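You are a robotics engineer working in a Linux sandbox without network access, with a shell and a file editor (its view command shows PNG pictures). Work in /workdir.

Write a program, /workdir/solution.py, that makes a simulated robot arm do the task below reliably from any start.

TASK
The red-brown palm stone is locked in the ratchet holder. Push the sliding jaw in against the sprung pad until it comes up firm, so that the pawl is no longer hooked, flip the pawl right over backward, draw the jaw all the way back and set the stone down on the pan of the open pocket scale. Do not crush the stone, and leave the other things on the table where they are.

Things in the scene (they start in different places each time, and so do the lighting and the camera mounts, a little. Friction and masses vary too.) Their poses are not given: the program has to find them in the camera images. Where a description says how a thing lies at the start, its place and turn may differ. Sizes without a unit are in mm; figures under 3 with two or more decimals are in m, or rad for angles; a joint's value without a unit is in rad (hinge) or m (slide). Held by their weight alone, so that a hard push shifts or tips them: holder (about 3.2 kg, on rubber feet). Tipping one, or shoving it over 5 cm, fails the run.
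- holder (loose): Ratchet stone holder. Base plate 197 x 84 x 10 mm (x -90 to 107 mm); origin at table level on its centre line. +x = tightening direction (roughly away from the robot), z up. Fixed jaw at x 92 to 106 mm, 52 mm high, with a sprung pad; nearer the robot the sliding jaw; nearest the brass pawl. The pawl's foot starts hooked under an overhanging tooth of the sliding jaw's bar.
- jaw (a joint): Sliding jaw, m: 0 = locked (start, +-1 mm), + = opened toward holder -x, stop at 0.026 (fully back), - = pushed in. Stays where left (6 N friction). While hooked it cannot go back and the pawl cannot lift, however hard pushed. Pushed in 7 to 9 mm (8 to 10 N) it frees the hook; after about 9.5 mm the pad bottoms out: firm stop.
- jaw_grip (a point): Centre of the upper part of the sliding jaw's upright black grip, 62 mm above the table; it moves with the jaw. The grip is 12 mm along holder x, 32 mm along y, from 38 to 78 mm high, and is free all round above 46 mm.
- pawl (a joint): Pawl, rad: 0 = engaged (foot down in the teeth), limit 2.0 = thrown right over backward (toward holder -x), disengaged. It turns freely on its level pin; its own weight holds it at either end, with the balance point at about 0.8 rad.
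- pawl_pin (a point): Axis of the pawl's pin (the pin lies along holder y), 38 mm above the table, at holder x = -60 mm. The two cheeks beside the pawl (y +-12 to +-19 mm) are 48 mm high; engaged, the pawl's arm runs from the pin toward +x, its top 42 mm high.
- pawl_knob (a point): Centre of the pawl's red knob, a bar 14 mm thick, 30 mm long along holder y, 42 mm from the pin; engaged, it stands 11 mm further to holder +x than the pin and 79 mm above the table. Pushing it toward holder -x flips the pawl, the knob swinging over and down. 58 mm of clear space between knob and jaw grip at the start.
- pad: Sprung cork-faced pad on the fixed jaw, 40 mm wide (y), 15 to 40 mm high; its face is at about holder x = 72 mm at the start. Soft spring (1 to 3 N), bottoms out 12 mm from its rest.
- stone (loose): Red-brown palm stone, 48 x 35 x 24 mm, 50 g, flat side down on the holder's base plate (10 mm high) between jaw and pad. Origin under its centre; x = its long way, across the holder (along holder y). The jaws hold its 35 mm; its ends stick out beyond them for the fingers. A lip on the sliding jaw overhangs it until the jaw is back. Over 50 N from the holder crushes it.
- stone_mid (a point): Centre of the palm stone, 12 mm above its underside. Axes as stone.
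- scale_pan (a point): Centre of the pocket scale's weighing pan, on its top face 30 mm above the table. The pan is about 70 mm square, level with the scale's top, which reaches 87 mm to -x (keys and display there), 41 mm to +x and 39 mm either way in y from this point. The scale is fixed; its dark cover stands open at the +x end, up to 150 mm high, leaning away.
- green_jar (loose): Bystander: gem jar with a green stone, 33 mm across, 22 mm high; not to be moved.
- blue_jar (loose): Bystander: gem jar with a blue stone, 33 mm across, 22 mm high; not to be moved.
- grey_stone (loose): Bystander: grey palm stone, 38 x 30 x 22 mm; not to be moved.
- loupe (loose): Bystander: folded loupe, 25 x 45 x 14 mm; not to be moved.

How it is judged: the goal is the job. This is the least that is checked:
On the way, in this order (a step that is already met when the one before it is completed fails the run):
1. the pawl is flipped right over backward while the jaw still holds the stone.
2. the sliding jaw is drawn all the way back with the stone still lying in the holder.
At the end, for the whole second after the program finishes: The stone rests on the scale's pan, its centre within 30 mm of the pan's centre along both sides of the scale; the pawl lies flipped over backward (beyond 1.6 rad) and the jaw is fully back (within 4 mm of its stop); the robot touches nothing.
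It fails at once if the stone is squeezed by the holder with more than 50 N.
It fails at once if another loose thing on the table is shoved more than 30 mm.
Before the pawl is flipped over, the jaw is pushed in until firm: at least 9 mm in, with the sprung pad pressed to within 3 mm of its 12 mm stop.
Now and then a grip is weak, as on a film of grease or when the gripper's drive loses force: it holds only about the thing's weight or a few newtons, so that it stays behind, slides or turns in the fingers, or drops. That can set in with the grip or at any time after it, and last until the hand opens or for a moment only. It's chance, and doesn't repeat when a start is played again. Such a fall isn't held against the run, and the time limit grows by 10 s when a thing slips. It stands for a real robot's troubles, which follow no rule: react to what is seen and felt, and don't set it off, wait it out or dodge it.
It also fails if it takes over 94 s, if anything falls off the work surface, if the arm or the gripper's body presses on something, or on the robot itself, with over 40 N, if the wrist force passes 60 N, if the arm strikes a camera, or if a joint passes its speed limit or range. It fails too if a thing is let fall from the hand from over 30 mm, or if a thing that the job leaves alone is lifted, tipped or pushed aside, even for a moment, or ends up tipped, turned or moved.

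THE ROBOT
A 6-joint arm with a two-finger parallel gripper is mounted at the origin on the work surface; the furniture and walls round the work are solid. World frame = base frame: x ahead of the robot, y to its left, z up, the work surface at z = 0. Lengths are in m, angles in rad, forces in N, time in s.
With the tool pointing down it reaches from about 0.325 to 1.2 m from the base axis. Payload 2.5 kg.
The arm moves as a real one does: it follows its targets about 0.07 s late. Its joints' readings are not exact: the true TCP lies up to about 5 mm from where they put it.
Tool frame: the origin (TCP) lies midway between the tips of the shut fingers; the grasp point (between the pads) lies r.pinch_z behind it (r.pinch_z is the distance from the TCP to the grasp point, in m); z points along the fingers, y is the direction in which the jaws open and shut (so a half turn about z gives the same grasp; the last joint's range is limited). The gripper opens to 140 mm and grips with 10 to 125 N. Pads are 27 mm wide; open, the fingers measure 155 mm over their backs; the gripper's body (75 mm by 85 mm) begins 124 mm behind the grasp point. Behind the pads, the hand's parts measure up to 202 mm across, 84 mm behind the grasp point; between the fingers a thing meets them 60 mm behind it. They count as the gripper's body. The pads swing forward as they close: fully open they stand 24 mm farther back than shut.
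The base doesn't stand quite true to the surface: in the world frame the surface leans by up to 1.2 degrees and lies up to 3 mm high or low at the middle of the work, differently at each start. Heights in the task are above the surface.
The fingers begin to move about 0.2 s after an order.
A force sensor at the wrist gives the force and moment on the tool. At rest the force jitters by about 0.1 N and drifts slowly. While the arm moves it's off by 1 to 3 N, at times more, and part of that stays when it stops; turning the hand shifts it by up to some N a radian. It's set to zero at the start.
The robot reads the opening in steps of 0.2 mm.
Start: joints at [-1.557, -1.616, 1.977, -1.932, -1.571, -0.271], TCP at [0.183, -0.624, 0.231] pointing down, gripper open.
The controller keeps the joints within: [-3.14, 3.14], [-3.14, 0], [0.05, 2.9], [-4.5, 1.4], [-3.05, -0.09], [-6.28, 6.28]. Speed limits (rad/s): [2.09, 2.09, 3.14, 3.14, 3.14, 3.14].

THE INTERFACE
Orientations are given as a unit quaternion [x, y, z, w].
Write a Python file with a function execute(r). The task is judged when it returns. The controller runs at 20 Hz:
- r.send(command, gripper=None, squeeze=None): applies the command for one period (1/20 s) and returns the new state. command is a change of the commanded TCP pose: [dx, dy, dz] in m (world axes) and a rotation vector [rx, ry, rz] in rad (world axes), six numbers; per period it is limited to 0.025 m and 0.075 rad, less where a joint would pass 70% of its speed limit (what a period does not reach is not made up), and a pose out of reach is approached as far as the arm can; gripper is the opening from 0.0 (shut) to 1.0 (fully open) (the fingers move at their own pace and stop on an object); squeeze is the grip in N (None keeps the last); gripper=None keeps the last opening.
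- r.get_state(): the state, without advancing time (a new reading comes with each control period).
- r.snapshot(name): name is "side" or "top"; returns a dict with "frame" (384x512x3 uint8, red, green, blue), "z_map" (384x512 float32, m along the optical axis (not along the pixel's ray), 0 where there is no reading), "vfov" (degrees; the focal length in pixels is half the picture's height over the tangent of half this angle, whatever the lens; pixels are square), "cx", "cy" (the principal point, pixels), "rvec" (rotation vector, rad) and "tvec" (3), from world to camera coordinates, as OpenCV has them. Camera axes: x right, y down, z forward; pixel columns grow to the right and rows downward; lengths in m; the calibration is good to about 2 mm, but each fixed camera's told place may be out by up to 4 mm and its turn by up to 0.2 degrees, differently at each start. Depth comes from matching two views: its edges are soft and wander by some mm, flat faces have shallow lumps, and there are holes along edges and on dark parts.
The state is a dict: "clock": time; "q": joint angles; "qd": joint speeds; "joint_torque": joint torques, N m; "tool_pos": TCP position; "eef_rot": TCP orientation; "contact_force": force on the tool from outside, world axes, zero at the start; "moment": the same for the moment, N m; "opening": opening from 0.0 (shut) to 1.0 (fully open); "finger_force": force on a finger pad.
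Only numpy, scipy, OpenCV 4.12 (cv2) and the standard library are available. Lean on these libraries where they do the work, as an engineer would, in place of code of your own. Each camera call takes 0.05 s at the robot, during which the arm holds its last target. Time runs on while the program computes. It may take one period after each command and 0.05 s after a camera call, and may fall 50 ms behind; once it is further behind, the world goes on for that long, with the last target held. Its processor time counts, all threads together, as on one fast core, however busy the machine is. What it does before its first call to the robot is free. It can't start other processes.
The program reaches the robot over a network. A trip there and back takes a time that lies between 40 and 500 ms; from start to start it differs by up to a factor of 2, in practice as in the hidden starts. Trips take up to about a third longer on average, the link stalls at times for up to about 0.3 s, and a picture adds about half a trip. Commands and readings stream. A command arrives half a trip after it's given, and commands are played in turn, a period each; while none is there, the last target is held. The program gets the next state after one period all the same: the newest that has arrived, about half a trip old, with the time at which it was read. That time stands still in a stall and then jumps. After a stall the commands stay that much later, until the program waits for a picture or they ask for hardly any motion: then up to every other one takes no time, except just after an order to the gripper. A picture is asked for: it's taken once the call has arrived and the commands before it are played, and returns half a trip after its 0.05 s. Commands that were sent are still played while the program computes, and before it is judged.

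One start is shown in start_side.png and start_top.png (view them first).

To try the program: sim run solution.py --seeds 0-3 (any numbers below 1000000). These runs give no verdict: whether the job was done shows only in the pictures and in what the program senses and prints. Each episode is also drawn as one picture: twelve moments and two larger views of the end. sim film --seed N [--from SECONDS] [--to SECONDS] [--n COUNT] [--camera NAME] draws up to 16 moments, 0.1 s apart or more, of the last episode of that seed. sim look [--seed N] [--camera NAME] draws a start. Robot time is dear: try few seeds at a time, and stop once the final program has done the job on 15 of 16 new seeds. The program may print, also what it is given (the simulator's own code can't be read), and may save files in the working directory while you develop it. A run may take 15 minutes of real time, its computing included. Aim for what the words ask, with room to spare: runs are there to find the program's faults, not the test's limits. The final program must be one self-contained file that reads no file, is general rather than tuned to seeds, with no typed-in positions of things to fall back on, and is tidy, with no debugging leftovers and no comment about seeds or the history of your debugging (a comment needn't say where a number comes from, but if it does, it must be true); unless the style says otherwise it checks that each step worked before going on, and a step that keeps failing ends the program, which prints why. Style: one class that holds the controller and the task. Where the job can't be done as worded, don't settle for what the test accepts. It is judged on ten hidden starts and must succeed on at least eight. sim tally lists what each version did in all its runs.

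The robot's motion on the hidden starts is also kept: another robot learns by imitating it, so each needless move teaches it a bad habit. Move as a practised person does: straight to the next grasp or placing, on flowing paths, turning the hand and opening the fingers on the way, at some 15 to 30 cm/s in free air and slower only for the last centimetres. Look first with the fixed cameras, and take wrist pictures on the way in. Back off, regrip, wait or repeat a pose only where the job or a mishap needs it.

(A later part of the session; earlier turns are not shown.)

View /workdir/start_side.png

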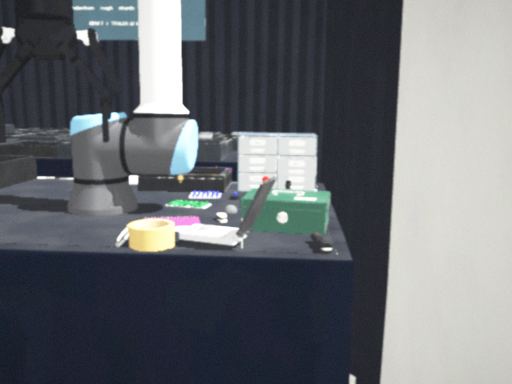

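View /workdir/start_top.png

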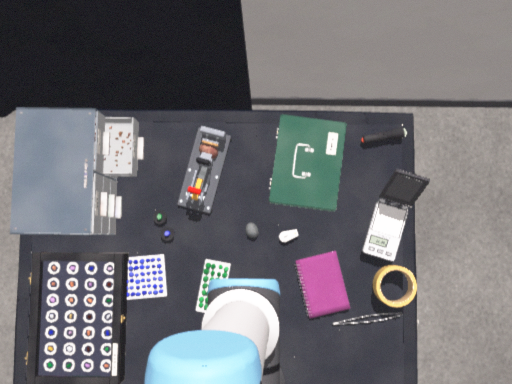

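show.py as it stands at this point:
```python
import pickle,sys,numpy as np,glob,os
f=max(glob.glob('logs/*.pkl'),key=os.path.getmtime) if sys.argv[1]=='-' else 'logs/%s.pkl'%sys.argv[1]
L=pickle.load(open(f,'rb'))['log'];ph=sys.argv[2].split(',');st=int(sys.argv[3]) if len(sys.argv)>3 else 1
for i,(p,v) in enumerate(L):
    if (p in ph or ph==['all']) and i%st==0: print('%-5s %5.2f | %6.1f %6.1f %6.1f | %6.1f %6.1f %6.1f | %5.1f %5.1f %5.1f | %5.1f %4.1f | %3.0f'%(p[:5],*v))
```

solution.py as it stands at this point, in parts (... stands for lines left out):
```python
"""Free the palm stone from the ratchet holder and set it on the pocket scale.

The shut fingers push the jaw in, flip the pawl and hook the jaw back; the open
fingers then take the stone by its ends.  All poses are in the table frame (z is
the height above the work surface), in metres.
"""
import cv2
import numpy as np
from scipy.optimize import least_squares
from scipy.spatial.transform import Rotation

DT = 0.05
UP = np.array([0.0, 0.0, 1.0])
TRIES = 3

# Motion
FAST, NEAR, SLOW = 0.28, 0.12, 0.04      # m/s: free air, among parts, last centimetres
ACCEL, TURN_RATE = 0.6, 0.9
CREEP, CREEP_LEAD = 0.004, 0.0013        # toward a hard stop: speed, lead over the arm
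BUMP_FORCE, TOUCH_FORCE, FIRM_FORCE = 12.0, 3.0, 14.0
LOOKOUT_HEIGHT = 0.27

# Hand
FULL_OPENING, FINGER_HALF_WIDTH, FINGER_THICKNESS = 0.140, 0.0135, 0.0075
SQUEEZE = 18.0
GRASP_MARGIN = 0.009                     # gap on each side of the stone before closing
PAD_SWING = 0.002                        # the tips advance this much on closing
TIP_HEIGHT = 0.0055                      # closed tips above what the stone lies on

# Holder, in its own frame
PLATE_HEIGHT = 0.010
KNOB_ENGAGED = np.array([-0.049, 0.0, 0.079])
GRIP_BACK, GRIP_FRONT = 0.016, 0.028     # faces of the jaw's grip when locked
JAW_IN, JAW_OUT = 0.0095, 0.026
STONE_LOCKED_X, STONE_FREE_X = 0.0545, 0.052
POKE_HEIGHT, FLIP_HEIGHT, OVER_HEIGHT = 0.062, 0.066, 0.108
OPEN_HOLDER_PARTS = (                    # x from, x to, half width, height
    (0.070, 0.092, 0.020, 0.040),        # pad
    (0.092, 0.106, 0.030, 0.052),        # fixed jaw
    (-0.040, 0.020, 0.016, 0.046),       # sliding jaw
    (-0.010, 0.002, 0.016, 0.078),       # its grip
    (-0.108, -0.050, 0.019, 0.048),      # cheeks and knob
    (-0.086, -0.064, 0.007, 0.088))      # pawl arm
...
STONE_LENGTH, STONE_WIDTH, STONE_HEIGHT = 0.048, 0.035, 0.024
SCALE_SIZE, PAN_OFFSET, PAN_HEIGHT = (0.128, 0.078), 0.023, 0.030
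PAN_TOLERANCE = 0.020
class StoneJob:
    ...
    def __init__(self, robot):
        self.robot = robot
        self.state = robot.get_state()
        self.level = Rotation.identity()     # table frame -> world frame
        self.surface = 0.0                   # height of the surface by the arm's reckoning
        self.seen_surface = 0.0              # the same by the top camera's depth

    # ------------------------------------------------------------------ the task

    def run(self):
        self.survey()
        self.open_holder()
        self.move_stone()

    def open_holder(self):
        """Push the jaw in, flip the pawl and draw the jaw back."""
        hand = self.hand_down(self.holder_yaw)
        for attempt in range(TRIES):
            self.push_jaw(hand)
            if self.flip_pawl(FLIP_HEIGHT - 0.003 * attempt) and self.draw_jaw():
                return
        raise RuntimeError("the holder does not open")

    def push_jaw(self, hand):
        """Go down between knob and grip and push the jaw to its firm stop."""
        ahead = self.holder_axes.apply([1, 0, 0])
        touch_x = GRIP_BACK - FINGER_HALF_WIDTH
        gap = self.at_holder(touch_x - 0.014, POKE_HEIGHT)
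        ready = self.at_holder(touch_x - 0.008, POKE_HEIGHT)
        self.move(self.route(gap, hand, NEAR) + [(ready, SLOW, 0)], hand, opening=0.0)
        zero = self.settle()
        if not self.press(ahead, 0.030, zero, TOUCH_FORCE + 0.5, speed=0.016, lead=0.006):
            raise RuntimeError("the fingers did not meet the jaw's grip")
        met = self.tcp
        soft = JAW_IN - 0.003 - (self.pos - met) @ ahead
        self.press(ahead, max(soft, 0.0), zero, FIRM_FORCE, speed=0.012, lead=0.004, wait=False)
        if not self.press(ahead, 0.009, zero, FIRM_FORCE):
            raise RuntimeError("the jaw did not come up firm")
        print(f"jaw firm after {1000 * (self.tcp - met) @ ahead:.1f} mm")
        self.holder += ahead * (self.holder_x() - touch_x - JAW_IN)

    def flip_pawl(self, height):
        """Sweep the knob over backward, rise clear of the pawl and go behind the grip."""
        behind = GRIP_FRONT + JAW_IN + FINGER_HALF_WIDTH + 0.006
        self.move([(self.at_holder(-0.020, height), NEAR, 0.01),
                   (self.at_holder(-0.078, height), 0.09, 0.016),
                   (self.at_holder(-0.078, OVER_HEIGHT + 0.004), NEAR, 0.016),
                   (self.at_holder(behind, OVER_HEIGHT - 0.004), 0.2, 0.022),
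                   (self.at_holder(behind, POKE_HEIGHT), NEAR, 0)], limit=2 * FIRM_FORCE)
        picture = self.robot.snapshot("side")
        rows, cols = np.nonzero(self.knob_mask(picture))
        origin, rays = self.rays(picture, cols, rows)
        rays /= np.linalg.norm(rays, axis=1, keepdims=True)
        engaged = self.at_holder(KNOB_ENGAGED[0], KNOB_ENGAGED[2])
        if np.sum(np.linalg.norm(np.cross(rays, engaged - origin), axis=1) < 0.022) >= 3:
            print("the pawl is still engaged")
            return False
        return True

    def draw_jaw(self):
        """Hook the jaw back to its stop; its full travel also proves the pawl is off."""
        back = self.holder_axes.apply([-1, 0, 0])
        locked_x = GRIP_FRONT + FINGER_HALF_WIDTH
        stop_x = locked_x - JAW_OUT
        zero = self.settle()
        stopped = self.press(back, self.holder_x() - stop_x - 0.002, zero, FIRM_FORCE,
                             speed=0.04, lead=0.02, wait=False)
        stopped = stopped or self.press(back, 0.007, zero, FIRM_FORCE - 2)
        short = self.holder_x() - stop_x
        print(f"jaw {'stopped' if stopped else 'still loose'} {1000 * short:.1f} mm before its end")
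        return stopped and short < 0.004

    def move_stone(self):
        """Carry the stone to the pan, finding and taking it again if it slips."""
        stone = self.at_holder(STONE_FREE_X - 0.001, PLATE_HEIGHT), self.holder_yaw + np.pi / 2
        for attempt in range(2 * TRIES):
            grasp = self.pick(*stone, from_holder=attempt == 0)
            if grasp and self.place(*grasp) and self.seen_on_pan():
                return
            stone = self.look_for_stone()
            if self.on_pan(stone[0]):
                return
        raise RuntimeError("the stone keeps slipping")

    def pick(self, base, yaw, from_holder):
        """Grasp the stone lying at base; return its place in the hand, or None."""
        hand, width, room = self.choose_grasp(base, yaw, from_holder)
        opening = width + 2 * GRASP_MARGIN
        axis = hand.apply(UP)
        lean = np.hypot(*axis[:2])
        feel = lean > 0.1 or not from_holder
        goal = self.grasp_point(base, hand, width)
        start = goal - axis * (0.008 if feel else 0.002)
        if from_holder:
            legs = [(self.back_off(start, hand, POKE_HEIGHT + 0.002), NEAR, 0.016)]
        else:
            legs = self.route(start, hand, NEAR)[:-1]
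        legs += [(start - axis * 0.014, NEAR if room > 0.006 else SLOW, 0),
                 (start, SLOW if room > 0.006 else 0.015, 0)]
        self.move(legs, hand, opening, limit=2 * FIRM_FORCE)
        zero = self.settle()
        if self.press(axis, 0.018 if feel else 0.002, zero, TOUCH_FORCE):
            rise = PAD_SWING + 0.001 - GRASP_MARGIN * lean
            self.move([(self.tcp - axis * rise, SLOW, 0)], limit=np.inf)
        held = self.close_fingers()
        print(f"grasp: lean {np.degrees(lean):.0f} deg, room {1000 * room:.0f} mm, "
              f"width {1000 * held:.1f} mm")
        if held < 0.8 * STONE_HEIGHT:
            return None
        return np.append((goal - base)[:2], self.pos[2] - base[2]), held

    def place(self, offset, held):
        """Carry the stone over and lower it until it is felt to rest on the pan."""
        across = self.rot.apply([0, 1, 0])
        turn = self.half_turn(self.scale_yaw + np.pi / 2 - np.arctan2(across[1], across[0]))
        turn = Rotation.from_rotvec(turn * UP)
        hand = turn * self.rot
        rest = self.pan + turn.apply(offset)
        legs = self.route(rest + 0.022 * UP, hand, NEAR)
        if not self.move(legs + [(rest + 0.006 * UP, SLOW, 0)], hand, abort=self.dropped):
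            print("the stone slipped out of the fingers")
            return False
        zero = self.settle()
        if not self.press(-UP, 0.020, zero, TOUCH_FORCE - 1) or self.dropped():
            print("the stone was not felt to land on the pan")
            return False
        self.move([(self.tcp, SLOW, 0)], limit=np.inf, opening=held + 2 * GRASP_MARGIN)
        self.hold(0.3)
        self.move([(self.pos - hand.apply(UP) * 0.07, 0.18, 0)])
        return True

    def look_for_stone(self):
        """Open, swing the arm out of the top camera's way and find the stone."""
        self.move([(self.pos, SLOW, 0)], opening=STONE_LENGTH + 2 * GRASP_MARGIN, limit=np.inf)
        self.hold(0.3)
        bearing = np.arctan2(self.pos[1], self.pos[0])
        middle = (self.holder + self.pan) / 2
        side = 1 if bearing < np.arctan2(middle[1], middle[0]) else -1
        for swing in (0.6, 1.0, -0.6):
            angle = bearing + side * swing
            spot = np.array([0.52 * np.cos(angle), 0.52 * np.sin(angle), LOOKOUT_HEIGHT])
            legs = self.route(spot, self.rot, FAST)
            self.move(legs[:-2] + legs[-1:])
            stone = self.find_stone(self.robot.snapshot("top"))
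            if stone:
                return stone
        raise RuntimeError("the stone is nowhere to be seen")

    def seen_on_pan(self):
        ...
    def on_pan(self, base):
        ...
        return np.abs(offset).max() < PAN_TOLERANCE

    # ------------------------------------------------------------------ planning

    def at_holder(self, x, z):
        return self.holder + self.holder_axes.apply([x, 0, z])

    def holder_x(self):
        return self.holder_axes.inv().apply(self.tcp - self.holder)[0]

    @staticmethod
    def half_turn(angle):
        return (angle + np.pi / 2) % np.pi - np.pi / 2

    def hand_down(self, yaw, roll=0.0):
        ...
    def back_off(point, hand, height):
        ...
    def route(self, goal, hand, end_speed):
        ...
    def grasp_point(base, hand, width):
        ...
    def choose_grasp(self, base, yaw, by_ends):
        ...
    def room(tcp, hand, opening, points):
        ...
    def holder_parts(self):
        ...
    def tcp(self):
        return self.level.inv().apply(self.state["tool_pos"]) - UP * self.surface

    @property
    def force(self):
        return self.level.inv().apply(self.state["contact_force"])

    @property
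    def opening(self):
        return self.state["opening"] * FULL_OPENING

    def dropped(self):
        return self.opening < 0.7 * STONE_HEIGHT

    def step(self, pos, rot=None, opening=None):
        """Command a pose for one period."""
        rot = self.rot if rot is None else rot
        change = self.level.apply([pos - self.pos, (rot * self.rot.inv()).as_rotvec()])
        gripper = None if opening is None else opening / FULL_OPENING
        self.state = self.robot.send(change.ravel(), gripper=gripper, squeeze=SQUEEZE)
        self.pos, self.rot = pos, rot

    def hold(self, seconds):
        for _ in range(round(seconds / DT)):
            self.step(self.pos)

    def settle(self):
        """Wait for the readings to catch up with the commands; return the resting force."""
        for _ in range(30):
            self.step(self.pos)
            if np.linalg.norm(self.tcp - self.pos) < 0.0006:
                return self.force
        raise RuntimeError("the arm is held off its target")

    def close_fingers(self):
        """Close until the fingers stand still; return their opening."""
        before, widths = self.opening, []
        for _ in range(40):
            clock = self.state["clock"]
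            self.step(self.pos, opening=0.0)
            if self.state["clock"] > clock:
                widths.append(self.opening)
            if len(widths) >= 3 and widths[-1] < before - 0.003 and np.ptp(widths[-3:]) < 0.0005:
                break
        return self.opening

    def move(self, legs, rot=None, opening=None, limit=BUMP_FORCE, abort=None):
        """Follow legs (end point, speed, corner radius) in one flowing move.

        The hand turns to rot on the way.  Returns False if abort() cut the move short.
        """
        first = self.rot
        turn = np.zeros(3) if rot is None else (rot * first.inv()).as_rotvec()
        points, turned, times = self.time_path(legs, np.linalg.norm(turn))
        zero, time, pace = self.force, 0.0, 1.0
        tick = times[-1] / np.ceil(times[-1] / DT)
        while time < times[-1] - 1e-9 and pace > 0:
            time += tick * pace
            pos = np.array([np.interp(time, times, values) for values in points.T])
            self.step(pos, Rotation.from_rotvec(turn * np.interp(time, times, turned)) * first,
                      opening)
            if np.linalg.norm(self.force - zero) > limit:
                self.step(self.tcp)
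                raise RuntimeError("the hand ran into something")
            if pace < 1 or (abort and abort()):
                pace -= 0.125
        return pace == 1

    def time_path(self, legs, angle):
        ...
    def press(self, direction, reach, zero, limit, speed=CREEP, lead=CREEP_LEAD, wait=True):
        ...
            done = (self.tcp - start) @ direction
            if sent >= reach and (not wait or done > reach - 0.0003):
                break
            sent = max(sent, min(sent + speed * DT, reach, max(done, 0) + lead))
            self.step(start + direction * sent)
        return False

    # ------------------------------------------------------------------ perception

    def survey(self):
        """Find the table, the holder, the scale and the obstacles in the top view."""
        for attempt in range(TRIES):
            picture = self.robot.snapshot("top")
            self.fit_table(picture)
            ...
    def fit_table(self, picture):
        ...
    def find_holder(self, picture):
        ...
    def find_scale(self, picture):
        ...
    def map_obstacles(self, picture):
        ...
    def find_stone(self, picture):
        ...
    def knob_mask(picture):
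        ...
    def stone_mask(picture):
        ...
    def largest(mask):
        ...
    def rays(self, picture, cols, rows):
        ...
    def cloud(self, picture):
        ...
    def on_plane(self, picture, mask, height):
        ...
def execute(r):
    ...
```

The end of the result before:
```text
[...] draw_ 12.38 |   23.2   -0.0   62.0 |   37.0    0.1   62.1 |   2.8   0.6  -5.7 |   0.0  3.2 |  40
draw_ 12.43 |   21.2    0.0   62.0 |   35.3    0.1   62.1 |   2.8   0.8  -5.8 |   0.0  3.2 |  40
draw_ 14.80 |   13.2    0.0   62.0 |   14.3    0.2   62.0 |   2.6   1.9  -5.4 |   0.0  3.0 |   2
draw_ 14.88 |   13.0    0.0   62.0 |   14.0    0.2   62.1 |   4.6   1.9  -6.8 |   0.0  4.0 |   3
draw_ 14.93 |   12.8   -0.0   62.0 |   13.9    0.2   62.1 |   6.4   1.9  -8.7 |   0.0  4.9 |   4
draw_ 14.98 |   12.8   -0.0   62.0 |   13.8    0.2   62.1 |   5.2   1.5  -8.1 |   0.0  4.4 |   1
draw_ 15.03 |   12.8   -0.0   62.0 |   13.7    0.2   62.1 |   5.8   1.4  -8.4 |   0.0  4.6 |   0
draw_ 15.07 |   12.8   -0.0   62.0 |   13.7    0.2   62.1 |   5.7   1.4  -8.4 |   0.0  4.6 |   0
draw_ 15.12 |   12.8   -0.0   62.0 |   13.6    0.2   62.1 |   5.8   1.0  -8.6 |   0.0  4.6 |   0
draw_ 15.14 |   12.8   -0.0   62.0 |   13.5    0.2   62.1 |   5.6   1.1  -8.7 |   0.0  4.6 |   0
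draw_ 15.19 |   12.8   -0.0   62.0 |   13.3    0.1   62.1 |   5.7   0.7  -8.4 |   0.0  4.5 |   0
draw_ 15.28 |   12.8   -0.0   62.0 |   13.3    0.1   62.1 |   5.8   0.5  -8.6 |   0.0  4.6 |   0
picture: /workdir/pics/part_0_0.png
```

```bash
cd /workdir; cat > edit1.py <<'E'
import re
s=open('solution.py').read()
def between(a,b,new):
    global s
    i=s.index(a);j=s.index(b,i);s=s[:i]+new+s[j:]
def rep(a,b):
    global s
    assert s.count(a)==1,a
    s=s.replace(a,b)
rep('import cv2\n','from collections import deque\n\nimport cv2\n')
rep('''CREEP, CREEP_LEAD = 0.004, 0.0013        # toward a hard stop: speed, lead over the arm
BUMP_FORCE, TOUCH_FORCE, FIRM_FORCE = 12.0, 3.0, 14.0
''','''ARM_STIFFNESS = 18e3                     # N/m between the commanded and the measured TCP
BUMP_FORCE, TOUCH_FORCE, FIRM_FORCE = 22.0, 3.0, 14.0
''')
rep('''JAW_IN, JAW_OUT = 0.0095, 0.026
STONE_LOCKED_X, STONE_FREE_X = 0.0545, 0.052
''','''JAW_IN, JAW_OUT, PAD_TRAVEL = 0.0095, 0.026, 0.012
STONE_LOCKED_X = 0.0545
''')
rep('''        self.level = Rotation.identity()     # table''','''        self.forces = deque([np.zeros(3)], maxlen=7)
        self.jaw = 0.0                       # how far the jaw is open, as last felt
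        self.level = Rotation.identity()     # table''')
between('    def open_holder','    def flip_pawl','''    def open_holder(self):
        """Push the jaw in, flip the pawl and draw the jaw back."""
        for attempt in range(TRIES):
            self.push_jaw(located=attempt > 0)
            if self.flip_pawl(FLIP_HEIGHT - 0.003 * attempt) and self.draw_jaw():
                return
        raise RuntimeError("the holder does not open")

    def push_jaw(self, located):
        """Go down between knob and grip and push the jaw to its firm stop.

        The first touch fixes the holder's place along x far better than the camera can.
        """
        ahead = self.holder_axes.apply([1, 0, 0])
        hand = self.hand_down(self.holder_yaw)
        touch_x = GRIP_BACK - FINGER_HALF_WIDTH - self.jaw
        gap = (touch_x + KNOB_ENGAGED[0] + KNOB_RADIUS + FINGER_HALF_WIDTH) / 2
        legs = self.route(self.at_holder(gap, POKE_HEIGHT), hand, NEAR)
        self.move(legs + [(self.at_holder(max(touch_x - 0.008, gap), POKE_HEIGHT), SLOW, 0)],
                  hand, opening=0.0)
        zero = self.steady_force
        if not self.press(ahead, 0.030, zero, TOUCH_FORCE + 1, speed=0.016, lead=0.007):
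            raise RuntimeError("the fingers did not meet the jaw's grip")
        self.holder += ahead * (self.holder_x(self.tcp) - 0.0007 - touch_x)
        soft = GRIP_BACK - FINGER_HALF_WIDTH + JAW_IN - 0.001 - self.holder_x(self.pos)
        self.press(ahead, soft, zero, FIRM_FORCE, speed=0.014, lead=0.007, wait=False)
        if not self.press(ahead, 0.010, zero, FIRM_FORCE, speed=0.005, lead=0.002):
            raise RuntimeError("the jaw did not come up firm")
        self.jaw = GRIP_BACK - FINGER_HALF_WIDTH - self.holder_x(self.tcp)
        self.stone_x = STONE_LOCKED_X - self.jaw - PAD_TRAVEL
        print(f"jaw firm at {-1000 * self.jaw:.1f} mm in")

''')
rep('''KNOB_ENGAGED = np.array([-0.049, 0.0, 0.079])''','''KNOB_ENGAGED, KNOB_RADIUS = np.array([-0.049, 0.0, 0.079]), 0.007''')
rep('''        behind = GRIP_FRONT + JAW_IN + FINGER_HALF_WIDTH + 0.006''','''        behind = GRIP_FRONT - self.jaw + FINGER_HALF_WIDTH + 0.006''')
rep('''(self.at_holder(behind, POKE_HEIGHT), NEAR, 0)], limit=2 * FIRM_FORCE)''','''(self.at_holder(behind, POKE_HEIGHT + 0.002), NEAR, 0)])''')
between('    def draw_jaw','    def move_stone','''    def draw_jaw(self):
        """Hook the jaw back to its stop; its full travel also proves the pawl is off."""
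        # Sloping down makes the fingers' friction press the holder onto the table.
        back = self.holder_axes.apply([-0.995, 0, -0.1])
        locked_x = GRIP_FRONT + FINGER_HALF_WIDTH
        self.hold(DT)
        zero = self.force
        free = self.holder_x(self.pos) - (locked_x - JAW_OUT) - 0.0015
        stopped = (self.press(back, free, zero, FIRM_FORCE, speed=0.04, lead=0.02, wait=False)
                   or self.press(back, 0.008, zero, FIRM_FORCE - 3, speed=0.004, lead=0.0015))
        if not stopped:
            raise RuntimeError("the jaw's back stop was not felt")
        self.jaw = locked_x - self.holder_x(self.tcp)
        print(f"jaw drawn back to {1000 * self.jaw:.1f} mm")
        if self.jaw > JAW_OUT - 0.0035:
            return True
        self.holder += (self.pos - self.tcp) * [1, 1, 0]     # dragged along by the overshoot
        self.move([(self.pos - 0.004 * back, SLOW, 0)])
        return False

''')
rep('self.at_holder(STONE_FREE_X - 0.001, PLATE_HEIGHT)','self.at_holder(self.stone_x - 0.002, PLATE_HEIGHT)')
between('        start = goal - axis * (0.008 if feel','        held = self.close_fingers()','''        start = goal - axis * (0.007 if feel else 0.0)
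        if from_holder:
            legs = [(self.back_off(start, hand, POKE_HEIGHT + 0.002), NEAR, 0.016)]
        else:
            legs = self.route(start, hand, NEAR)[:-1]
        legs += [(start - axis * 0.012, NEAR if room > 0.006 else SLOW, 0),
                 (start, 0.03 if room > 0.006 else 0.015, 0)]
        self.move(legs, hand, opening)
        if feel and self.press(axis, 0.018, self.steady_force, TOUCH_FORCE, 0.004, 0.0014):
            print("touch", round(1000 * (self.tcp - goal)[2], 1))
            rise = PAD_SWING + 0.001 - GRASP_MARGIN * lean
            self.move([(self.tcp - axis * rise, SLOW, 0)])
''')
rep('''        zero = self.settle()
        if not self.press(-UP, 0.020, zero, TOUCH_FORCE - 1) or self.dropped():''','''        if not self.press(-UP, 0.020, self.steady_force, TOUCH_FORCE, 0.005, 0.002) or self.dropped():''')
rep('''        self.move([(self.tcp, SLOW, 0)], limit=np.inf, opening=held + 2 * GRASP_MARGIN)''','''        print("land", round(1000 * (self.tcp - rest)[2], 1))
        self.move([(self.tcp, SLOW, 0)], opening=held + 2 * GRASP_MARGIN)''')
rep('opening=STONE_LENGTH + 2 * GRASP_MARGIN, limit=np.inf)','opening=STONE_LENGTH + 2 * GRASP_MARGIN)')
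rep('''    def holder_x(self):
        return self.holder_axes.inv().apply(self.tcp - self.holder)[0]''','''    def holder_x(self, point):
        return self.holder_axes.inv().apply(point - self.holder)[0]''')
rep('''    @property
    def opening(self)''','''    @property
    def steady_force(self):
        """The recent force with the sensor's spikes taken out."""
        return np.median(self.forces, axis=0)

    @property
    def opening(self)''')
rep('''        self.pos, self.rot = pos, rot
''','''        self.pos, self.rot = pos, rot
        self.forces.append(self.force)
''')
between('    def settle','    def close_fingers','')
rep('opening=None, limit=BUMP_FORCE, abort=None','opening=None, abort=None')
rep('zero, time, pace = self.force, 0.0, 1.0','time, pace = 0.0, 1.0')
rep('''            if np.linalg.norm(self.force - zero) > limit:
                self.step(self.tcp)
''','''            if time > 1 and np.linalg.norm(self.steady_force) > BUMP_FORCE:
''')
between('    def press','    # ------------------------------------------------------------------ perception','''    def press(self, direction, reach, zero, limit, speed, lead, wait=True):
        """Advance up to reach until the resisting force passes limit; return whether it did.

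        The target never runs more than lead ahead of the last reading, which bounds the
        force on meeting something stiff however late the readings come.
        """
        start, sent = self.pos, 0.0
        for _ in range(round((3 * abs(reach) / speed + 2) / DT)):
            felt = (zero - self.force) @ direction
            if felt > limit:
                return True
            done = (self.tcp - start) @ direction + max(felt, 0) / ARM_STIFFNESS
            if sent >= reach and (not wait or done > reach - 0.0003):
                break
            sent = max(sent, min(sent + speed * DT, reach, max(done, 0) + lead))
            self.step(start + direction * sent)
        return False

''')
open('solution.py','w').write(s)
E
python3 edit1.py; sed 's/feel = lean > 0.1 or not from_holder/feel = True/' solution.py | cat - tail_log.py > dev.py; sim run dev.py --seeds 1; python3 show.py - all 2 | awk '$2>3.8'
```

```text
seed 1: ran (26.17 s)
  peaks (forces smoothed over 0.04 s; joint_speed as a share of its limit): {'wrist_N': 46.24, 'joint_speed': 0.33}
  printed:
    [0.0 push_jaw]
    jaw firm at 13.5 mm in
    [6.7 flip_pawl]
    [9.3 draw_jaw]
    jaw drawn back to 25.6 mm
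    [13.0 pick]
    touch -5.6
    grasp: lean 0 deg, room 13 mm, width 46.0 mm
    [18.8 place]
    land 0.8
    stone seen at [ 2. -2. -5.] mm from the pan's centre
    key 485_78 yaw -14 dx 4.3 seen-prior 2.8
seed 1 drawn, picture: /workdir/pics/film_11_1.png
1 run
push_  3.88 |   -5.5    0.0   62.0 |  -13.0    0.1   73.1 |  -0.0   2.1  -1.4 |   0.0  0.0 |  15
push_  3.98 |   -3.9    0.0   62.0 |  -12.4   -0.0   64.1 |  -0.7   2.1  -1.4 |   0.0  0.0 |  16
push_  4.09 |   -2.3    0.0   62.0 |   -8.5   -0.0   61.8 |   0.4   2.0  -0.6 |   0.0  0.0 |  16
push_  4.19 |   -0.7    0.0   62.0 |   -5.5   -0.0   62.0 |   0.3   1.6   0.0 |   0.0  0.0 |  16
push_  4.28 |    0.9    0.0   62.0 |   -4.1   -0.0   62.0 |   0.3   2.0  -0.2 |   0.0  0.0 |  16
push_  4.39 |    2.5   -0.0   62.0 |   -2.3    0.0   62.0 |   0.1   1.8   0.2 |   0.0  0.0 |  16
push_  4.47 |    4.1    0.0   62.0 |   -1.0    0.0   62.0 |   0.3   1.8   0.0 |   0.0  0.0 |  16
push_  4.58 |    5.7    0.0   62.0 |    0.7    0.0   62.0 |   0.5   1.8   0.3 |   0.0  0.0 |  16
push_  4.67 |    7.3   -0.0   62.0 |    2.2    0.0   62.0 |   0.4   1.5  -0.2 |   0.0  0.0 |  16
push_  4.79 |    8.9    0.0   62.0 |    4.1    0.0   62.0 |   0.1   1.8   0.2 |   0.0  0.0 |  16
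push_  4.89 |   10.5   -0.0   62.0 |    5.7    0.0   62.0 |   0.4   1.9  -0.0 |   0.0  0.0 |  16
push_  4.99 |   12.1   -0.0   62.0 |    7.3    0.0   62.0 |  -2.6   1.4   1.0 |   0.0  1.6 |  16
push_  5.08 |   13.6   -0.0   62.0 |    8.2    0.0   61.9 |  -7.2   1.9   6.8 |   0.0  3.7 |  14
push_  5.17 |   15.0   -0.0   62.0 |    9.8    0.0   61.9 |  -7.4   1.8   7.2 |   0.0  3.8 |  14
push_  5.28 |   15.6    0.0   62.0 |   11.5    0.1   61.9 |  -7.8   2.0   7.1 |   0.0  4.0 |   5
push_  5.38 |   16.1    0.0   62.0 |   13.0    0.1   61.9 |  -8.1   2.1   7.6 |   0.0  4.1 |   5
push_  5.47 |   16.6    0.0   62.0 |   14.2    0.1   61.9 |  -8.3   2.3   7.8 |   0.0  4.3 |   5
push_  5.59 |   17.1    0.0   62.0 |   15.1    0.1   61.9 |  -8.4   2.6   8.1 |   0.0  4.4 |   5
push_  5.67 |   17.6    0.0   62.0 |   15.5    0.1   61.9 |  -8.6   2.6   8.2 |   0.0  4.4 |   5
push_  5.78 |   18.1    0.0   62.0 |   16.0    0.1   61.9 |  -8.6   2.5   8.2 |   0.0  4.5 |   5
push_  5.89 |   18.6    0.0   62.0 |   16.6    0.1   61.9 |  -9.0   2.5   8.2 |   0.0  4.6 |   5
push_  5.98 |   19.1    0.0   62.0 |   17.0    0.1   61.8 |  -9.3   2.3   8.5 |   0.0  4.6 |   5
push_  6.08 |   19.6    0.0   62.0 |   17.5    0.1   61.9 |  -9.0   2.5   8.9 |   0.0  4.6 |   5
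push_  6.16 |   20.1    0.0   62.0 |   17.9    0.1   61.8 |  -8.9   2.7   8.5 |   0.0  4.7 |   5
push_  6.29 |   20.6    0.0   62.0 |   18.6    0.1   61.8 |  -9.3   2.8   8.7 |   0.0  4.8 |   5
push_  6.39 |   21.1    0.0   62.0 |   19.0    0.1   61.8 |  -9.6   2.8   9.0 |   0.0  4.8 |   5
push_  6.45 |   21.6    0.0   62.0 |   19.3    0.1   61.8 |  -9.4   2.8   8.8 |   0.0  4.8 |   5
push_  6.58 |   22.1   -0.0   62.0 |   20.0    0.1   61.8 | -10.8   2.8  10.2 |   0.0  5.5 |   4
push_  6.67 |   22.6    0.0   62.0 |   20.3    0.1   61.8 | -13.5   2.6  13.0 |   0.0  6.9 |   5
flip_  6.78 |   19.6    0.0   62.3 |   20.6    0.1   61.8 | -16.8   2.5  16.3 |   0.0  8.6 |  44
flip_  6.88 |   10.8   -0.0   63.2 |   21.0    0.1   61.7 | -20.0   2.4  19.6 |   0.0 10.2 | 103
flip_  6.97 |   -1.0    0.0   64.5 |   21.3    0.2   61.7 | -16.2   2.4  16.2 |   0.0  8.4 | 119
flip_  7.08 |  -12.5    0.0   65.5 |   19.5    0.1   62.2 |   1.4   1.8   0.3 |   0.0  0.0 | 113
flip_  7.17 |  -22.6   -0.0   66.0 |   12.6   -0.0   63.0 |   0.5   2.1  -0.5 |   0.0  0.0 |  97
flip_  7.28 |  -31.6    0.0   66.0 |    1.3   -0.0   64.2 |   0.8   1.0  -0.5 |   0.0  0.0 |  89
flip_  7.38 |  -40.5   -0.0   66.0 |  -11.3    0.0   65.4 |  -0.4   1.4   0.2 |   0.0  0.0 |  89
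flip_  7.49 |  -49.4    0.0   66.0 |  -22.4    0.0   66.0 |   0.4   1.5   0.6 |   0.0  0.0 |  89
flip_  7.58 |  -58.4    0.0   66.0 |  -30.7    0.0   66.0 |   0.3   1.7   0.3 |   0.0  0.1 |  89
flip_  7.69 |  -67.2    0.0   68.2 |  -40.3    0.0   66.0 |   0.5   1.0   0.1 |   0.0  0.1 |  92
flip_  7.79 |  -72.5    0.0   74.6 |  -49.2    0.0   66.0 |   0.1   1.0   0.7 |   0.0  0.1 |  87
flip_  7.87 |  -73.7    0.0   85.7 |  -55.9    0.0   66.0 |   0.1   1.8  -0.4 |   0.0  0.0 | 118
flip_  7.99 |  -73.6    0.0   97.6 |  -67.0   -0.0   68.2 |  -0.6   2.0   0.2 |   0.0  0.0 | 119
flip_  8.09 |  -70.7    0.0  106.7 |  -72.5   -0.0   74.5 |  -0.6   1.9  -0.9 |   0.0  0.0 |  85
flip_  8.19 |  -63.5    0.0  110.8 |  -73.9    0.0   85.3 |  -0.1   2.6  -0.9 |   0.0  0.0 |  89
flip_  8.29 |  -50.5    0.0  110.7 |  -73.4    0.0   97.2 |  -0.9   2.0   0.9 |   0.0  0.0 | 145
flip_  8.38 |  -32.0    0.0  109.6 |  -70.7    0.0  105.9 |  -0.5   1.7   1.5 |   0.0  0.0 | 196
flip_  8.47 |  -12.2    0.0  108.5 |  -64.6    0.0  110.3 |  -0.5   2.1   0.2 |   0.0  0.0 | 198
flip_  8.59 |    7.6   -0.0  107.3 |  -50.4    0.1  110.9 |  -1.0   2.4  -0.4 |   0.0  0.0 | 198
flip_  8.69 |   27.4    0.0  106.2 |  -32.4    0.0  109.8 |  -0.1   1.6  -0.9 |   0.0  0.0 | 198
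flip_  8.78 |   45.1    0.0  105.1 |  -14.3    0.0  108.7 |   0.9   1.8  -0.5 |   0.0  0.0 | 165
flip_  8.83 |   56.7   -0.0  101.4 |   -4.4    0.0  108.1 |   1.0   1.4   0.0 |   0.0  0.0 | 111
flip_  8.98 |   63.2    0.0   93.6 |   25.3   -0.0  106.3 |   0.4   1.3  -0.2 |   0.0  0.0 | 104
flip_  9.09 |   65.3   -0.0   81.7 |   44.6   -0.0  105.1 |   0.9   1.6  -0.1 |   0.0  0.0 | 124
flip_  9.18 |   65.3   -0.0   70.6 |   55.8   -0.0  101.9 |   1.4   2.0   1.0 |   0.0  0.0 | 103
flip_  9.29 |   65.3   -0.0   64.7 |   63.3   -0.0   93.7 |   1.2   2.6   0.9 |   0.0  0.0 |  44
draw_  9.75 |   65.3   -0.0   64.0 |   65.2   -0.0   63.9 |   0.4   1.9   0.4 |   0.0  0.0 |   0
draw_  9.88 |   61.3   -0.0   63.6 |   65.3    0.0   64.0 |   0.3   1.8   0.2 |   0.0  0.0 |  40
draw_  9.99 |   57.3   -0.0   63.2 |   65.3    0.0   64.0 |   0.1   1.8   0.1 |   0.0  0.0 |  40
draw_ 10.09 |   53.4    0.0   62.8 |   63.1    0.0   63.8 |   1.0   2.0   0.0 |   0.0  0.0 |  40
draw_ 10.18 |   49.4    0.0   62.4 |   60.0    0.0   63.4 |  -0.5   2.1   0.2 |   0.0  0.0 |  40
draw_ 10.28 |   45.4   -0.0   62.0 |   57.9    0.0   63.4 |   4.5   1.5  -1.2 |  -0.0  1.7 |  40
draw_ 10.38 |   41.4   -0.0   61.6 |   54.1   -0.0   63.2 |   4.9   1.2   3.2 |   0.0  2.1 |  40
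draw_ 10.48 |   37.4   -0.0   61.2 |   50.5   -0.1   63.1 |   5.8   0.9   4.9 |   0.0  2.4 |  40
draw_ 10.58 |   33.5   -0.0   60.8 |   46.7   -0.1   62.9 |   6.3   1.0   5.4 |   0.0  2.8 |  40
draw_ 10.69 |   29.5   -0.0   60.4 |   42.6   -0.1   62.6 |   6.8   0.2   6.2 |   0.0  3.2 |  40
draw_ 10.77 |   25.5    0.0   60.0 |   39.6   -0.1   62.3 |   6.5   0.8   5.9 |   0.0  3.2 |  40
draw_ 10.89 |   21.6   -0.0   59.6 |   34.6   -0.1   61.8 |   6.7   0.9   6.0 |   0.0  3.2 |  39
draw_ 10.98 |   21.2   -0.0   59.6 |   31.0   -0.1   61.4 |   6.9   0.6   6.6 |   0.0  3.2 |   4
draw_ 11.09 |   20.8   -0.0   59.5 |   26.7   -0.1   61.0 |   6.5   0.2   6.3 |   0.0  3.2 |   4
draw_ 11.19 |   20.4   -0.0   59.5 |   23.2   -0.1   60.6 |   5.6   0.9   6.1 |   0.0  3.0 |   4
draw_ 11.29 |   20.1   -0.0   59.5 |   22.4   -0.1   60.5 |   6.6   0.7   5.9 |   0.0  3.0 |   2
draw_ 11.39 |   20.1   -0.0   59.5 |   22.1   -0.1   60.5 |   6.8   0.8   5.6 |   0.0  3.0 |   0
draw_ 11.47 |   20.1   -0.0   59.5 |   21.8   -0.1   60.5 |   6.8   0.8   5.8 |   0.0  3.0 |   0
draw_ 11.53 |   20.0   -0.0   59.4 |   21.6   -0.1   60.4 |   6.6   0.5   6.2 |   0.0  3.0 |   1
draw_ 11.63 |   19.7   -0.0   59.4 |   21.4   -0.1   60.4 |   6.5   0.8   6.2 |   0.0  3.0 |   2
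draw_ 11.78 |   19.7   -0.0   59.4 |   21.4   -0.1   60.4 |   6.6   0.8   6.1 |   0.0  3.0 |   0
draw_ 11.88 |   19.6   -0.0   59.4 |   21.3   -0.1   60.4 |   6.5   0.8   6.2 |   0.0  3.0 |   1
draw_ 11.99 |   19.4   -0.0   59.4 |   21.0   -0.1   60.4 |   6.7   0.5   6.3 |   0.0  3.0 |   3
draw_ 12.09 |   19.2   -0.0   59.4 |   21.0   -0.1   60.4 |   6.7   0.6   6.1 |   0.0  3.0 |   0
draw_ 12.20 |   19.2   -0.0   59.4 |   20.9   -0.1   60.4 |   6.6   0.9   6.1 |   0.0  3.0 |   0
draw_ 12.28 |   19.1   -0.0   59.4 |   20.7   -0.1   60.3 |   6.5   0.7   5.9 |   0.0  3.0 |   1
draw_ 12.36 |   18.9   -0.0   59.3 |   20.6   -0.1   60.3 |   6.5   0.9   6.1 |   0.0  3.0 |   1
draw_ 12.47 |   18.8   -0.0   59.3 |   20.5   -0.1   60.3 |   6.5   0.7   6.3 |   0.0  3.0 |   0
draw_ 12.55 |   18.7   -0.0   59.3 |   20.4   -0.1   60.3 |   6.9   0.7   6.5 |   0.0  3.2 |   2
draw_ 12.68 |   18.5   -0.0   59.3 |   20.4   -0.1   60.4 |   8.5   0.8   4.8 |   0.0  4.0 |   2
draw_ 12.78 |   18.5   -0.0   59.3 |   20.3   -0.1   60.4 |   8.9   0.9   4.5 |   0.0  4.3 |   0
draw_ 12.87 |   18.4   -0.0   59.3 |   20.3   -0.1   60.4 |   9.9   0.9   3.6 |   0.0  4.8 |   1
draw_ 12.98 |   18.3   -0.0   59.3 |   20.2   -0.1   60.4 |  11.0   1.0   2.8 |   0.0  5.2 |   1
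pick  13.07 |   19.0   -0.0   59.4 |   20.2   -0.1   60.4 |  11.9   1.0   2.1 |   0.0  5.7 |  15
pick  13.18 |   24.7    0.0   60.0 |   20.2   -0.1   60.4 |  12.8   1.1   1.3 |   0.0  6.2 |  72
pick  13.26 |   35.6   -0.0   61.3 |   20.1   -0.1   60.4 |  13.1   1.1   0.8 |   0.0  6.5 | 117
pick  13.38 |   47.1    0.0   62.3 |   21.1   -0.1   60.0 |  -0.7   2.1  -0.1 |   0.0  0.0 | 114
pick  13.49 |   54.7    0.0   59.2 |   28.7    0.0   60.5 |  -1.1   1.3  -0.2 |  11.9  0.0 |  76
pick  13.58 |   58.1    0.0   51.3 |   39.1    0.0   61.7 |  -0.5   1.4   0.2 |  34.8  0.0 |  97
pick  13.69 |   58.3    0.0   40.0 |   50.7    0.0   61.5 |   1.6   1.5   0.5 |  62.0  0.0 | 111
pick  13.73 |   58.3    0.0   33.1 |   53.7   -0.0   60.1 |   1.2   1.9   0.8 |  65.9  0.0 |  55
pick  13.88 |   58.3    0.0   30.0 |   58.5   -0.0   48.6 |   1.5   1.2   0.8 |  66.0  0.0 |  29
pick  13.99 |   58.3    0.0   27.1 |   58.3   -0.0   37.5 |   0.8   1.9  -0.9 |  66.0  0.0 |  29
pick  14.07 |   58.3    0.0   24.2 |   58.1   -0.0   32.9 |   0.3   1.4  -0.3 |  66.0  0.0 |  29
pick  14.18 |   58.3    0.0   21.2 |   58.2   -0.0   29.5 |   1.2   1.8   0.7 |  66.0  0.0 |  29
pick  14.27 |   58.3    0.0   20.3 |   58.3   -0.0   27.1 |   0.4   1.6   0.3 |  66.0  0.0 |   4
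pick  14.38 |   58.3    0.0   19.9 |   58.3    0.0   23.7 |   0.3   1.7   0.1 |  66.0  0.0 |   4
pick  14.48 |   58.3    0.0   19.5 |   58.3   -0.0   21.4 |  -0.1   2.1  -0.5 |  66.0  0.0 |   4
pick  14.56 |   58.3    0.0   19.1 |   58.2   -0.0   20.4 |   0.2   2.1  -0.3 |  66.0  0.0 |   4
pick  14.69 |   58.3    0.0   18.8 |   58.3   -0.0   19.8 |   0.5   1.7  -0.1 |  66.0  0.0 |   4
pick  14.79 |   58.3    0.0   18.4 |   58.3    0.0   19.5 |   0.6   1.7   0.1 |  66.0  0.0 |   4
pick  14.88 |   58.3    0.0   18.0 |   58.3    0.0   19.1 |   0.5   1.9   0.1 |  66.0  0.0 |   4
pick  14.94 |   58.3    0.0   17.6 |   58.3    0.0   18.9 |   0.2   1.8   0.0 |  66.0  0.0 |   4
pick  15.07 |   58.3    0.0   17.4 |   58.3    0.0   18.5 |   0.4   1.9   0.1 |  66.0  0.0 |   3
pick  15.19 |   58.3    0.0   17.0 |   58.3    0.0   18.0 |   0.3   1.6  -0.1 |  66.0  0.0 |   4
pick  15.29 |   58.3    0.0   16.6 |   58.3   -0.0   17.6 |   0.4   1.8  -0.1 |  66.0  0.0 |   4
pick  15.39 |   58.3    0.0   16.2 |   58.3    0.0   17.3 |   0.4   1.7   0.1 |  66.0  0.0 |   4
pick  15.49 |   58.3    0.0   15.8 |   58.3    0.0   16.9 |   0.5   1.7   0.0 |  66.0  0.0 |   3
pick  15.53 |   58.3    0.0   15.4 |   58.3    0.0   16.8 |   0.3   1.8  -0.1 |  66.0  0.0 |   4
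pick  15.67 |   58.3    0.0   15.2 |   58.3    0.0   16.2 |   0.2   1.7  -0.2 |  66.0  0.0 |   4
pick  15.79 |   58.3    0.0   14.8 |   58.3    0.0   15.8 |   0.4   1.8  -0.1 |  66.0  0.0 |   4
pick  15.88 |   58.3    0.0   14.4 |   58.3    0.0   15.5 |   0.2   1.7  -0.0 |  66.0  0.0 |   4
pick  15.99 |   58.3    0.0   14.0 |   58.3    0.0   15.1 |   0.4   1.6  -0.0 |  66.0  0.0 |   4
pick  16.06 |   58.3    0.0   13.7 |   58.3    0.0   14.9 |   0.3   1.5  -0.2 |  66.0  0.0 |   2
pick  16.19 |   58.3    0.0   13.3 |   58.3    0.0   14.3 |   0.3   1.6   0.0 |  66.0  0.0 |   4
pick  16.29 |   58.3    0.0   12.9 |   58.3    0.0   13.9 |   0.4   1.9   0.2 |  66.0  0.0 |   4
pick  16.33 |   58.3    0.0   12.5 |   58.3    0.0   13.8 |   0.4   1.8   0.1 |  66.0  0.0 |   3
pick  16.48 |   58.3    0.0   12.2 |   58.3    0.0   13.3 |   0.2   1.5   0.1 |  66.0  0.0 |   4
pick  16.59 |   58.3    0.0   11.8 |   58.3    0.0   12.9 |   0.3   1.8   0.0 |  66.0  0.0 |   4
pick  16.69 |   58.3    0.0   11.4 |   58.3    0.0   12.5 |   0.4   1.7   0.2 |  66.0  0.0 |   4
pick  16.79 |   58.3    0.0   11.0 |   58.3    0.0   12.2 |   0.2   1.8   0.1 |  66.0  0.0 |   4
pick  16.88 |   58.3    0.0   10.6 |   58.3    0.0   11.8 |   0.4   1.7   0.0 |  66.0  0.0 |   3
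pick  16.98 |   58.3    0.0   10.3 |   58.3    0.0   11.4 |   0.3   1.6   0.2 |  66.0  0.0 |   3
pick  17.09 |   58.3    0.0    9.9 |   58.3    0.0   11.0 |   0.3   1.7  -0.0 |  66.0  0.0 |   4
pick  17.19 |   58.3    0.0    9.5 |   58.3    0.0   10.6 |   0.2   2.1  -0.2 |  66.0  0.0 |   4
pick  17.29 |   58.3    0.0    9.1 |   58.3    0.0   10.3 |   0.4   1.7  -0.0 |  66.0  0.0 |   4
pick  17.39 |   58.3    0.0    8.7 |   58.3    0.0    9.9 |   0.5   1.6  -0.2 |  66.0  0.0 |   4
pick  17.47 |   58.3    0.0    8.4 |   58.3    0.0    9.6 |   0.4   1.9  -0.0 |  66.0  0.0 |   2
pick  17.59 |   58.3    0.0    8.0 |   58.3    0.0    9.1 |   0.4   2.0  -0.0 |  66.0  0.0 |   4
pick  17.68 |   58.3    0.0    7.6 |   58.3    0.0    8.7 |   0.1   1.8  -0.0 |  66.0  0.0 |   4
pick  17.77 |   58.3    0.0    7.2 |   58.3    0.0    8.4 |   0.3   1.9   0.0 |  66.0  0.0 |   4
pick  17.84 |   58.3    0.0    7.0 |   58.3    0.0    8.2 |   0.3   2.1   0.1 |  66.0  0.0 |   1
pick  17.99 |   58.3   -0.0    7.3 |   58.4   -0.0    7.8 |  -9.3   1.1  19.2 |  66.0  9.6 |  11
pick  18.07 |   58.4   -0.0   10.4 |   58.5    0.0    7.7 | -15.2   0.6  30.6 |  66.0 15.2 |  30
pick  18.19 |   58.4   -0.0   10.9 |   58.6    0.0    7.6 | -22.0  -0.4  43.1 |  66.0 21.5 |   0
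pick  18.27 |   58.4   -0.0   10.9 |   58.4    0.0    7.9 |  -4.7   1.2   6.5 |  66.0  3.3 |   0
pick  18.39 |   58.4   -0.0   10.9 |   58.4    0.0   10.3 |   0.9   1.8   0.2 |  66.0  0.0 |   0
pick  18.49 |   58.4   -0.0   10.9 |   58.5    0.0   11.0 |   0.1   1.8   0.2 |  66.0  0.0 |   0
pick  18.57 |   58.4   -0.0   10.9 |   58.4    0.0   10.9 |   0.1   1.8   0.1 |  66.0  0.0 |   0
pick  18.68 |   58.4   -0.0   10.9 |   58.5   -0.0   11.0 |  -1.3   1.6   7.4 |  46.2 17.3 |   0
pick  18.77 |   58.4   -0.0   10.9 |   58.6   -0.0   11.1 |  -1.1   1.6   4.8 |  46.0 17.4 |   0
place 18.89 |   58.4   -0.0   13.9 |   58.6   -0.0   11.1 |  -1.1   1.6   4.7 |  46.0 17.4 |  44
place 18.98 |   58.4   -0.0   22.6 |   58.6   -0.0   11.1 |  -1.1   1.6   4.6 |  46.0 17.4 | 102
place 19.09 |   58.4   -0.0   37.1 |   58.5   -0.0   11.3 |   0.1   1.7  -1.0 |  46.0 17.9 | 160
place 19.18 |   58.4   -0.0   54.8 |   58.1   -0.0   13.5 |  -0.2   1.2  -1.7 |  46.0 17.9 | 177
place 19.28 |   58.4   -0.3   72.7 |   58.0   -0.0   22.4 |   0.9   1.9  -2.1 |  46.0 17.9 | 180
place 19.38 |   58.2   -4.3   90.2 |   58.0   -0.0   35.3 |   0.3   1.0  -1.3 |  46.0 17.9 | 173
place 19.48 |   57.9  -12.4  102.7 |   58.3   -0.0   54.3 |  -0.1   1.1  -0.9 |  46.0 17.9 | 145
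place 19.59 |   57.4  -24.8  110.8 |   58.3   -0.7   73.9 |   0.2   1.7  -0.8 |  46.0 17.9 | 154
place 19.67 |   56.6  -42.8  114.9 |   58.3   -3.4   87.0 |  -0.9   1.9   0.7 |  46.0 17.9 | 198
place 19.77 |   55.7  -67.0  115.2 |   58.1  -11.6  101.5 |   1.7   1.5   0.2 |  46.0 17.9 | 257
place 19.89 |   54.6  -94.4  115.2 |   57.5  -26.1  111.2 |   0.2   3.3   0.2 |  46.0 17.9 | 276
place 19.93 |   53.5 -122.0  115.2 |   57.3  -33.0  113.3 |   0.3   2.3  -0.2 |  46.0 17.9 | 276
place 20.08 |   52.4 -149.6  115.2 |   55.8  -66.6  115.3 |  -0.9   2.8  -0.5 |  46.0 17.9 | 276
place 20.19 |   51.3 -177.1  115.2 |   54.6  -96.2  115.2 |  -0.4   2.7   0.4 |  46.0 17.9 | 276
place 20.28 |   50.2 -204.7  115.2 |   53.5 -121.5  115.2 |  -0.5   2.4  -0.7 |  46.0 17.9 | 276
place 20.38 |   49.1 -232.2  115.2 |   52.5 -146.7  115.2 |   0.8   1.4  -0.2 |  46.0 17.9 | 276
place 20.48 |   47.9 -259.8  115.2 |   51.4 -176.6  115.2 |   0.6   2.1  -1.8 |  46.0 17.9 | 276
place 20.57 |   46.8 -287.3  115.2 |   50.4 -199.5  115.2 |   0.0   1.4  -0.7 |  46.0 17.9 | 276
place 20.66 |   45.7 -314.9  115.2 |   49.4 -224.8  115.2 |  -0.5   1.4  -1.0 |  46.0 17.9 | 276
place 20.79 |   44.6 -342.3  115.2 |   47.9 -261.5  115.2 |  -0.2   2.5   0.4 |  46.0 17.9 | 272
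place 20.88 |   43.7 -365.5  113.9 |   47.0 -285.7  115.2 |  -0.7   1.1  -0.4 |  46.0 17.9 | 218
place 20.98 |   43.0 -382.1  108.5 |   46.0 -309.8  115.2 |  -0.2   2.3  -0.5 |  46.0 17.9 | 160
place 21.09 |   42.6 -392.1  100.1 |   44.7 -341.5  115.2 |   0.1   1.1  -0.7 |  46.0 17.9 | 127
place 21.17 |   42.4 -397.1   88.2 |   44.1 -359.6  114.5 |  -0.4   1.0  -0.8 |  46.0 17.9 | 133
place 21.29 |   42.4 -397.7   76.0 |   43.3 -381.7  108.7 |   0.5   1.8  -0.2 |  46.0 17.9 | 119
place 21.36 |   42.4 -397.7   64.1 |   42.9 -389.1  103.4 |   0.1   1.3  -0.3 |  46.0 17.9 | 118
place 21.48 |   42.4 -397.7   53.4 |   42.6 -396.5   90.7 |   0.4   1.5  -0.6 |  46.0 17.9 |  97
place 21.58 |   42.4 -397.7   47.4 |   42.4 -397.8   77.1 |  -0.3   1.7  -0.6 |  46.0 17.9 |  51
place 21.69 |   42.4 -397.7   43.4 |   42.4 -397.7   64.3 |   0.2   2.6   0.2 |  46.0 17.9 |  39
place 21.77 |   42.4 -397.7   39.5 |   42.4 -397.7   56.1 |   0.2   2.0  -1.1 |  46.0 17.9 |  39
place 21.88 |   42.4 -397.7   36.9 |   42.2 -397.5   47.8 |  -0.2   2.0  -0.8 |  46.0 17.9 |  15
place 21.98 |   42.4 -397.7   36.4 |   42.3 -397.6   44.0 |  -0.1   1.9  -0.8 |  46.0 17.9 |   5
place 22.07 |   42.4 -397.7   35.9 |   42.4 -397.7   40.2 |   0.5   2.4  -0.4 |  46.0 17.9 |   5
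place 22.18 |   42.4 -397.7   35.4 |   42.3 -397.6   37.0 |   0.0   2.6  -1.0 |  46.0 17.9 |   5
place 22.29 |   42.4 -397.7   34.9 |   42.3 -397.6   36.3 |   0.3   2.3  -0.3 |  46.0 17.9 |   5
place 22.38 |   42.4 -397.7   34.4 |   42.4 -397.7   35.9 |   0.1   2.1  -0.3 |  46.0 17.9 |   5
place 22.49 |   42.4 -397.7   33.9 |   42.4 -397.7   35.4 |   0.1   2.2  -0.1 |  46.0 17.9 |   5
place 22.60 |   42.4 -397.7   33.4 |   42.4 -397.7   34.8 |  -0.0   2.6  -0.2 |  46.0 17.9 |   5
place 22.69 |   42.4 -397.7   32.9 |   42.4 -397.7   34.4 |   0.3   2.2  -0.2 |  46.0 17.9 |   5
place 22.79 |   42.4 -397.7   32.4 |   42.4 -397.7   33.9 |   0.2   2.4  -0.3 |  46.0 17.9 |   5
place 22.89 |   42.4 -397.7   31.9 |   42.4 -397.7   33.4 |   0.3   2.7  -0.4 |  46.0 17.9 |   5
place 22.97 |   42.4 -397.7   31.4 |   42.4 -397.7   33.0 |   0.1   2.5  -0.3 |  46.0 17.9 |   5
place 23.08 |   42.4 -397.7   30.9 |   42.4 -397.7   32.4 |   0.1   2.7  -0.5 |  46.0 17.9 |   5
place 23.19 |   42.4 -397.7   30.4 |   42.4 -397.7   31.9 |   0.2   2.5  -0.1 |  46.0 17.9 |   5
place 23.27 |   42.4 -397.7   30.5 |   42.5 -397.8   31.7 |  -1.8   4.1   8.5 |  46.0 18.4 |   7
place 23.35 |   42.4 -397.7   31.7 |   42.8 -398.0   31.6 |  -3.4   5.2  14.7 |  46.0 18.8 |   7
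place 23.44 |   42.4 -397.7   31.7 |   43.0 -398.2   31.4 |  -4.8   6.7  21.8 |  46.0 19.2 |   0
place 23.58 |   42.4 -397.7   31.7 |   43.2 -398.3   31.5 |  -1.6   4.7  13.4 |  46.0 18.6 |   0
place 23.68 |   42.4 -397.7   31.7 |   42.6 -397.9   31.8 |  -0.1   2.6  -0.3 |  46.0 17.9 |   0
place 23.78 |   42.4 -397.7   34.7 |   42.5 -397.7   31.8 |   0.2   2.5   0.1 |  63.7  0.0 |  43
place 23.88 |   42.4 -397.7   43.4 |   42.4 -397.7   31.7 |   0.2   2.4   0.1 |  64.0  0.0 | 102
place 23.98 |   42.4 -397.7   57.9 |   42.4 -397.7   31.8 |   0.2   2.7  -0.3 |  64.0  0.0 | 159
place 24.09 |   42.4 -397.7   75.5 |   42.2 -397.5   34.7 |  -0.2   2.6  -0.9 |  64.0  0.0 | 176
place 24.17 |   42.4 -397.7   90.0 |   42.2 -397.5   40.6 |  -0.1   2.5  -0.7 |  64.0  0.0 | 130
place 24.25 |   42.4 -397.7   98.8 |   42.2 -397.5   50.9 |   0.6   2.1   0.1 |  64.0  0.0 |  73
place 24.39 |   42.4 -397.7  101.7 |   42.4 -397.7   74.9 |  -0.1   1.3   0.0 |  64.0  0.0 |  16
```

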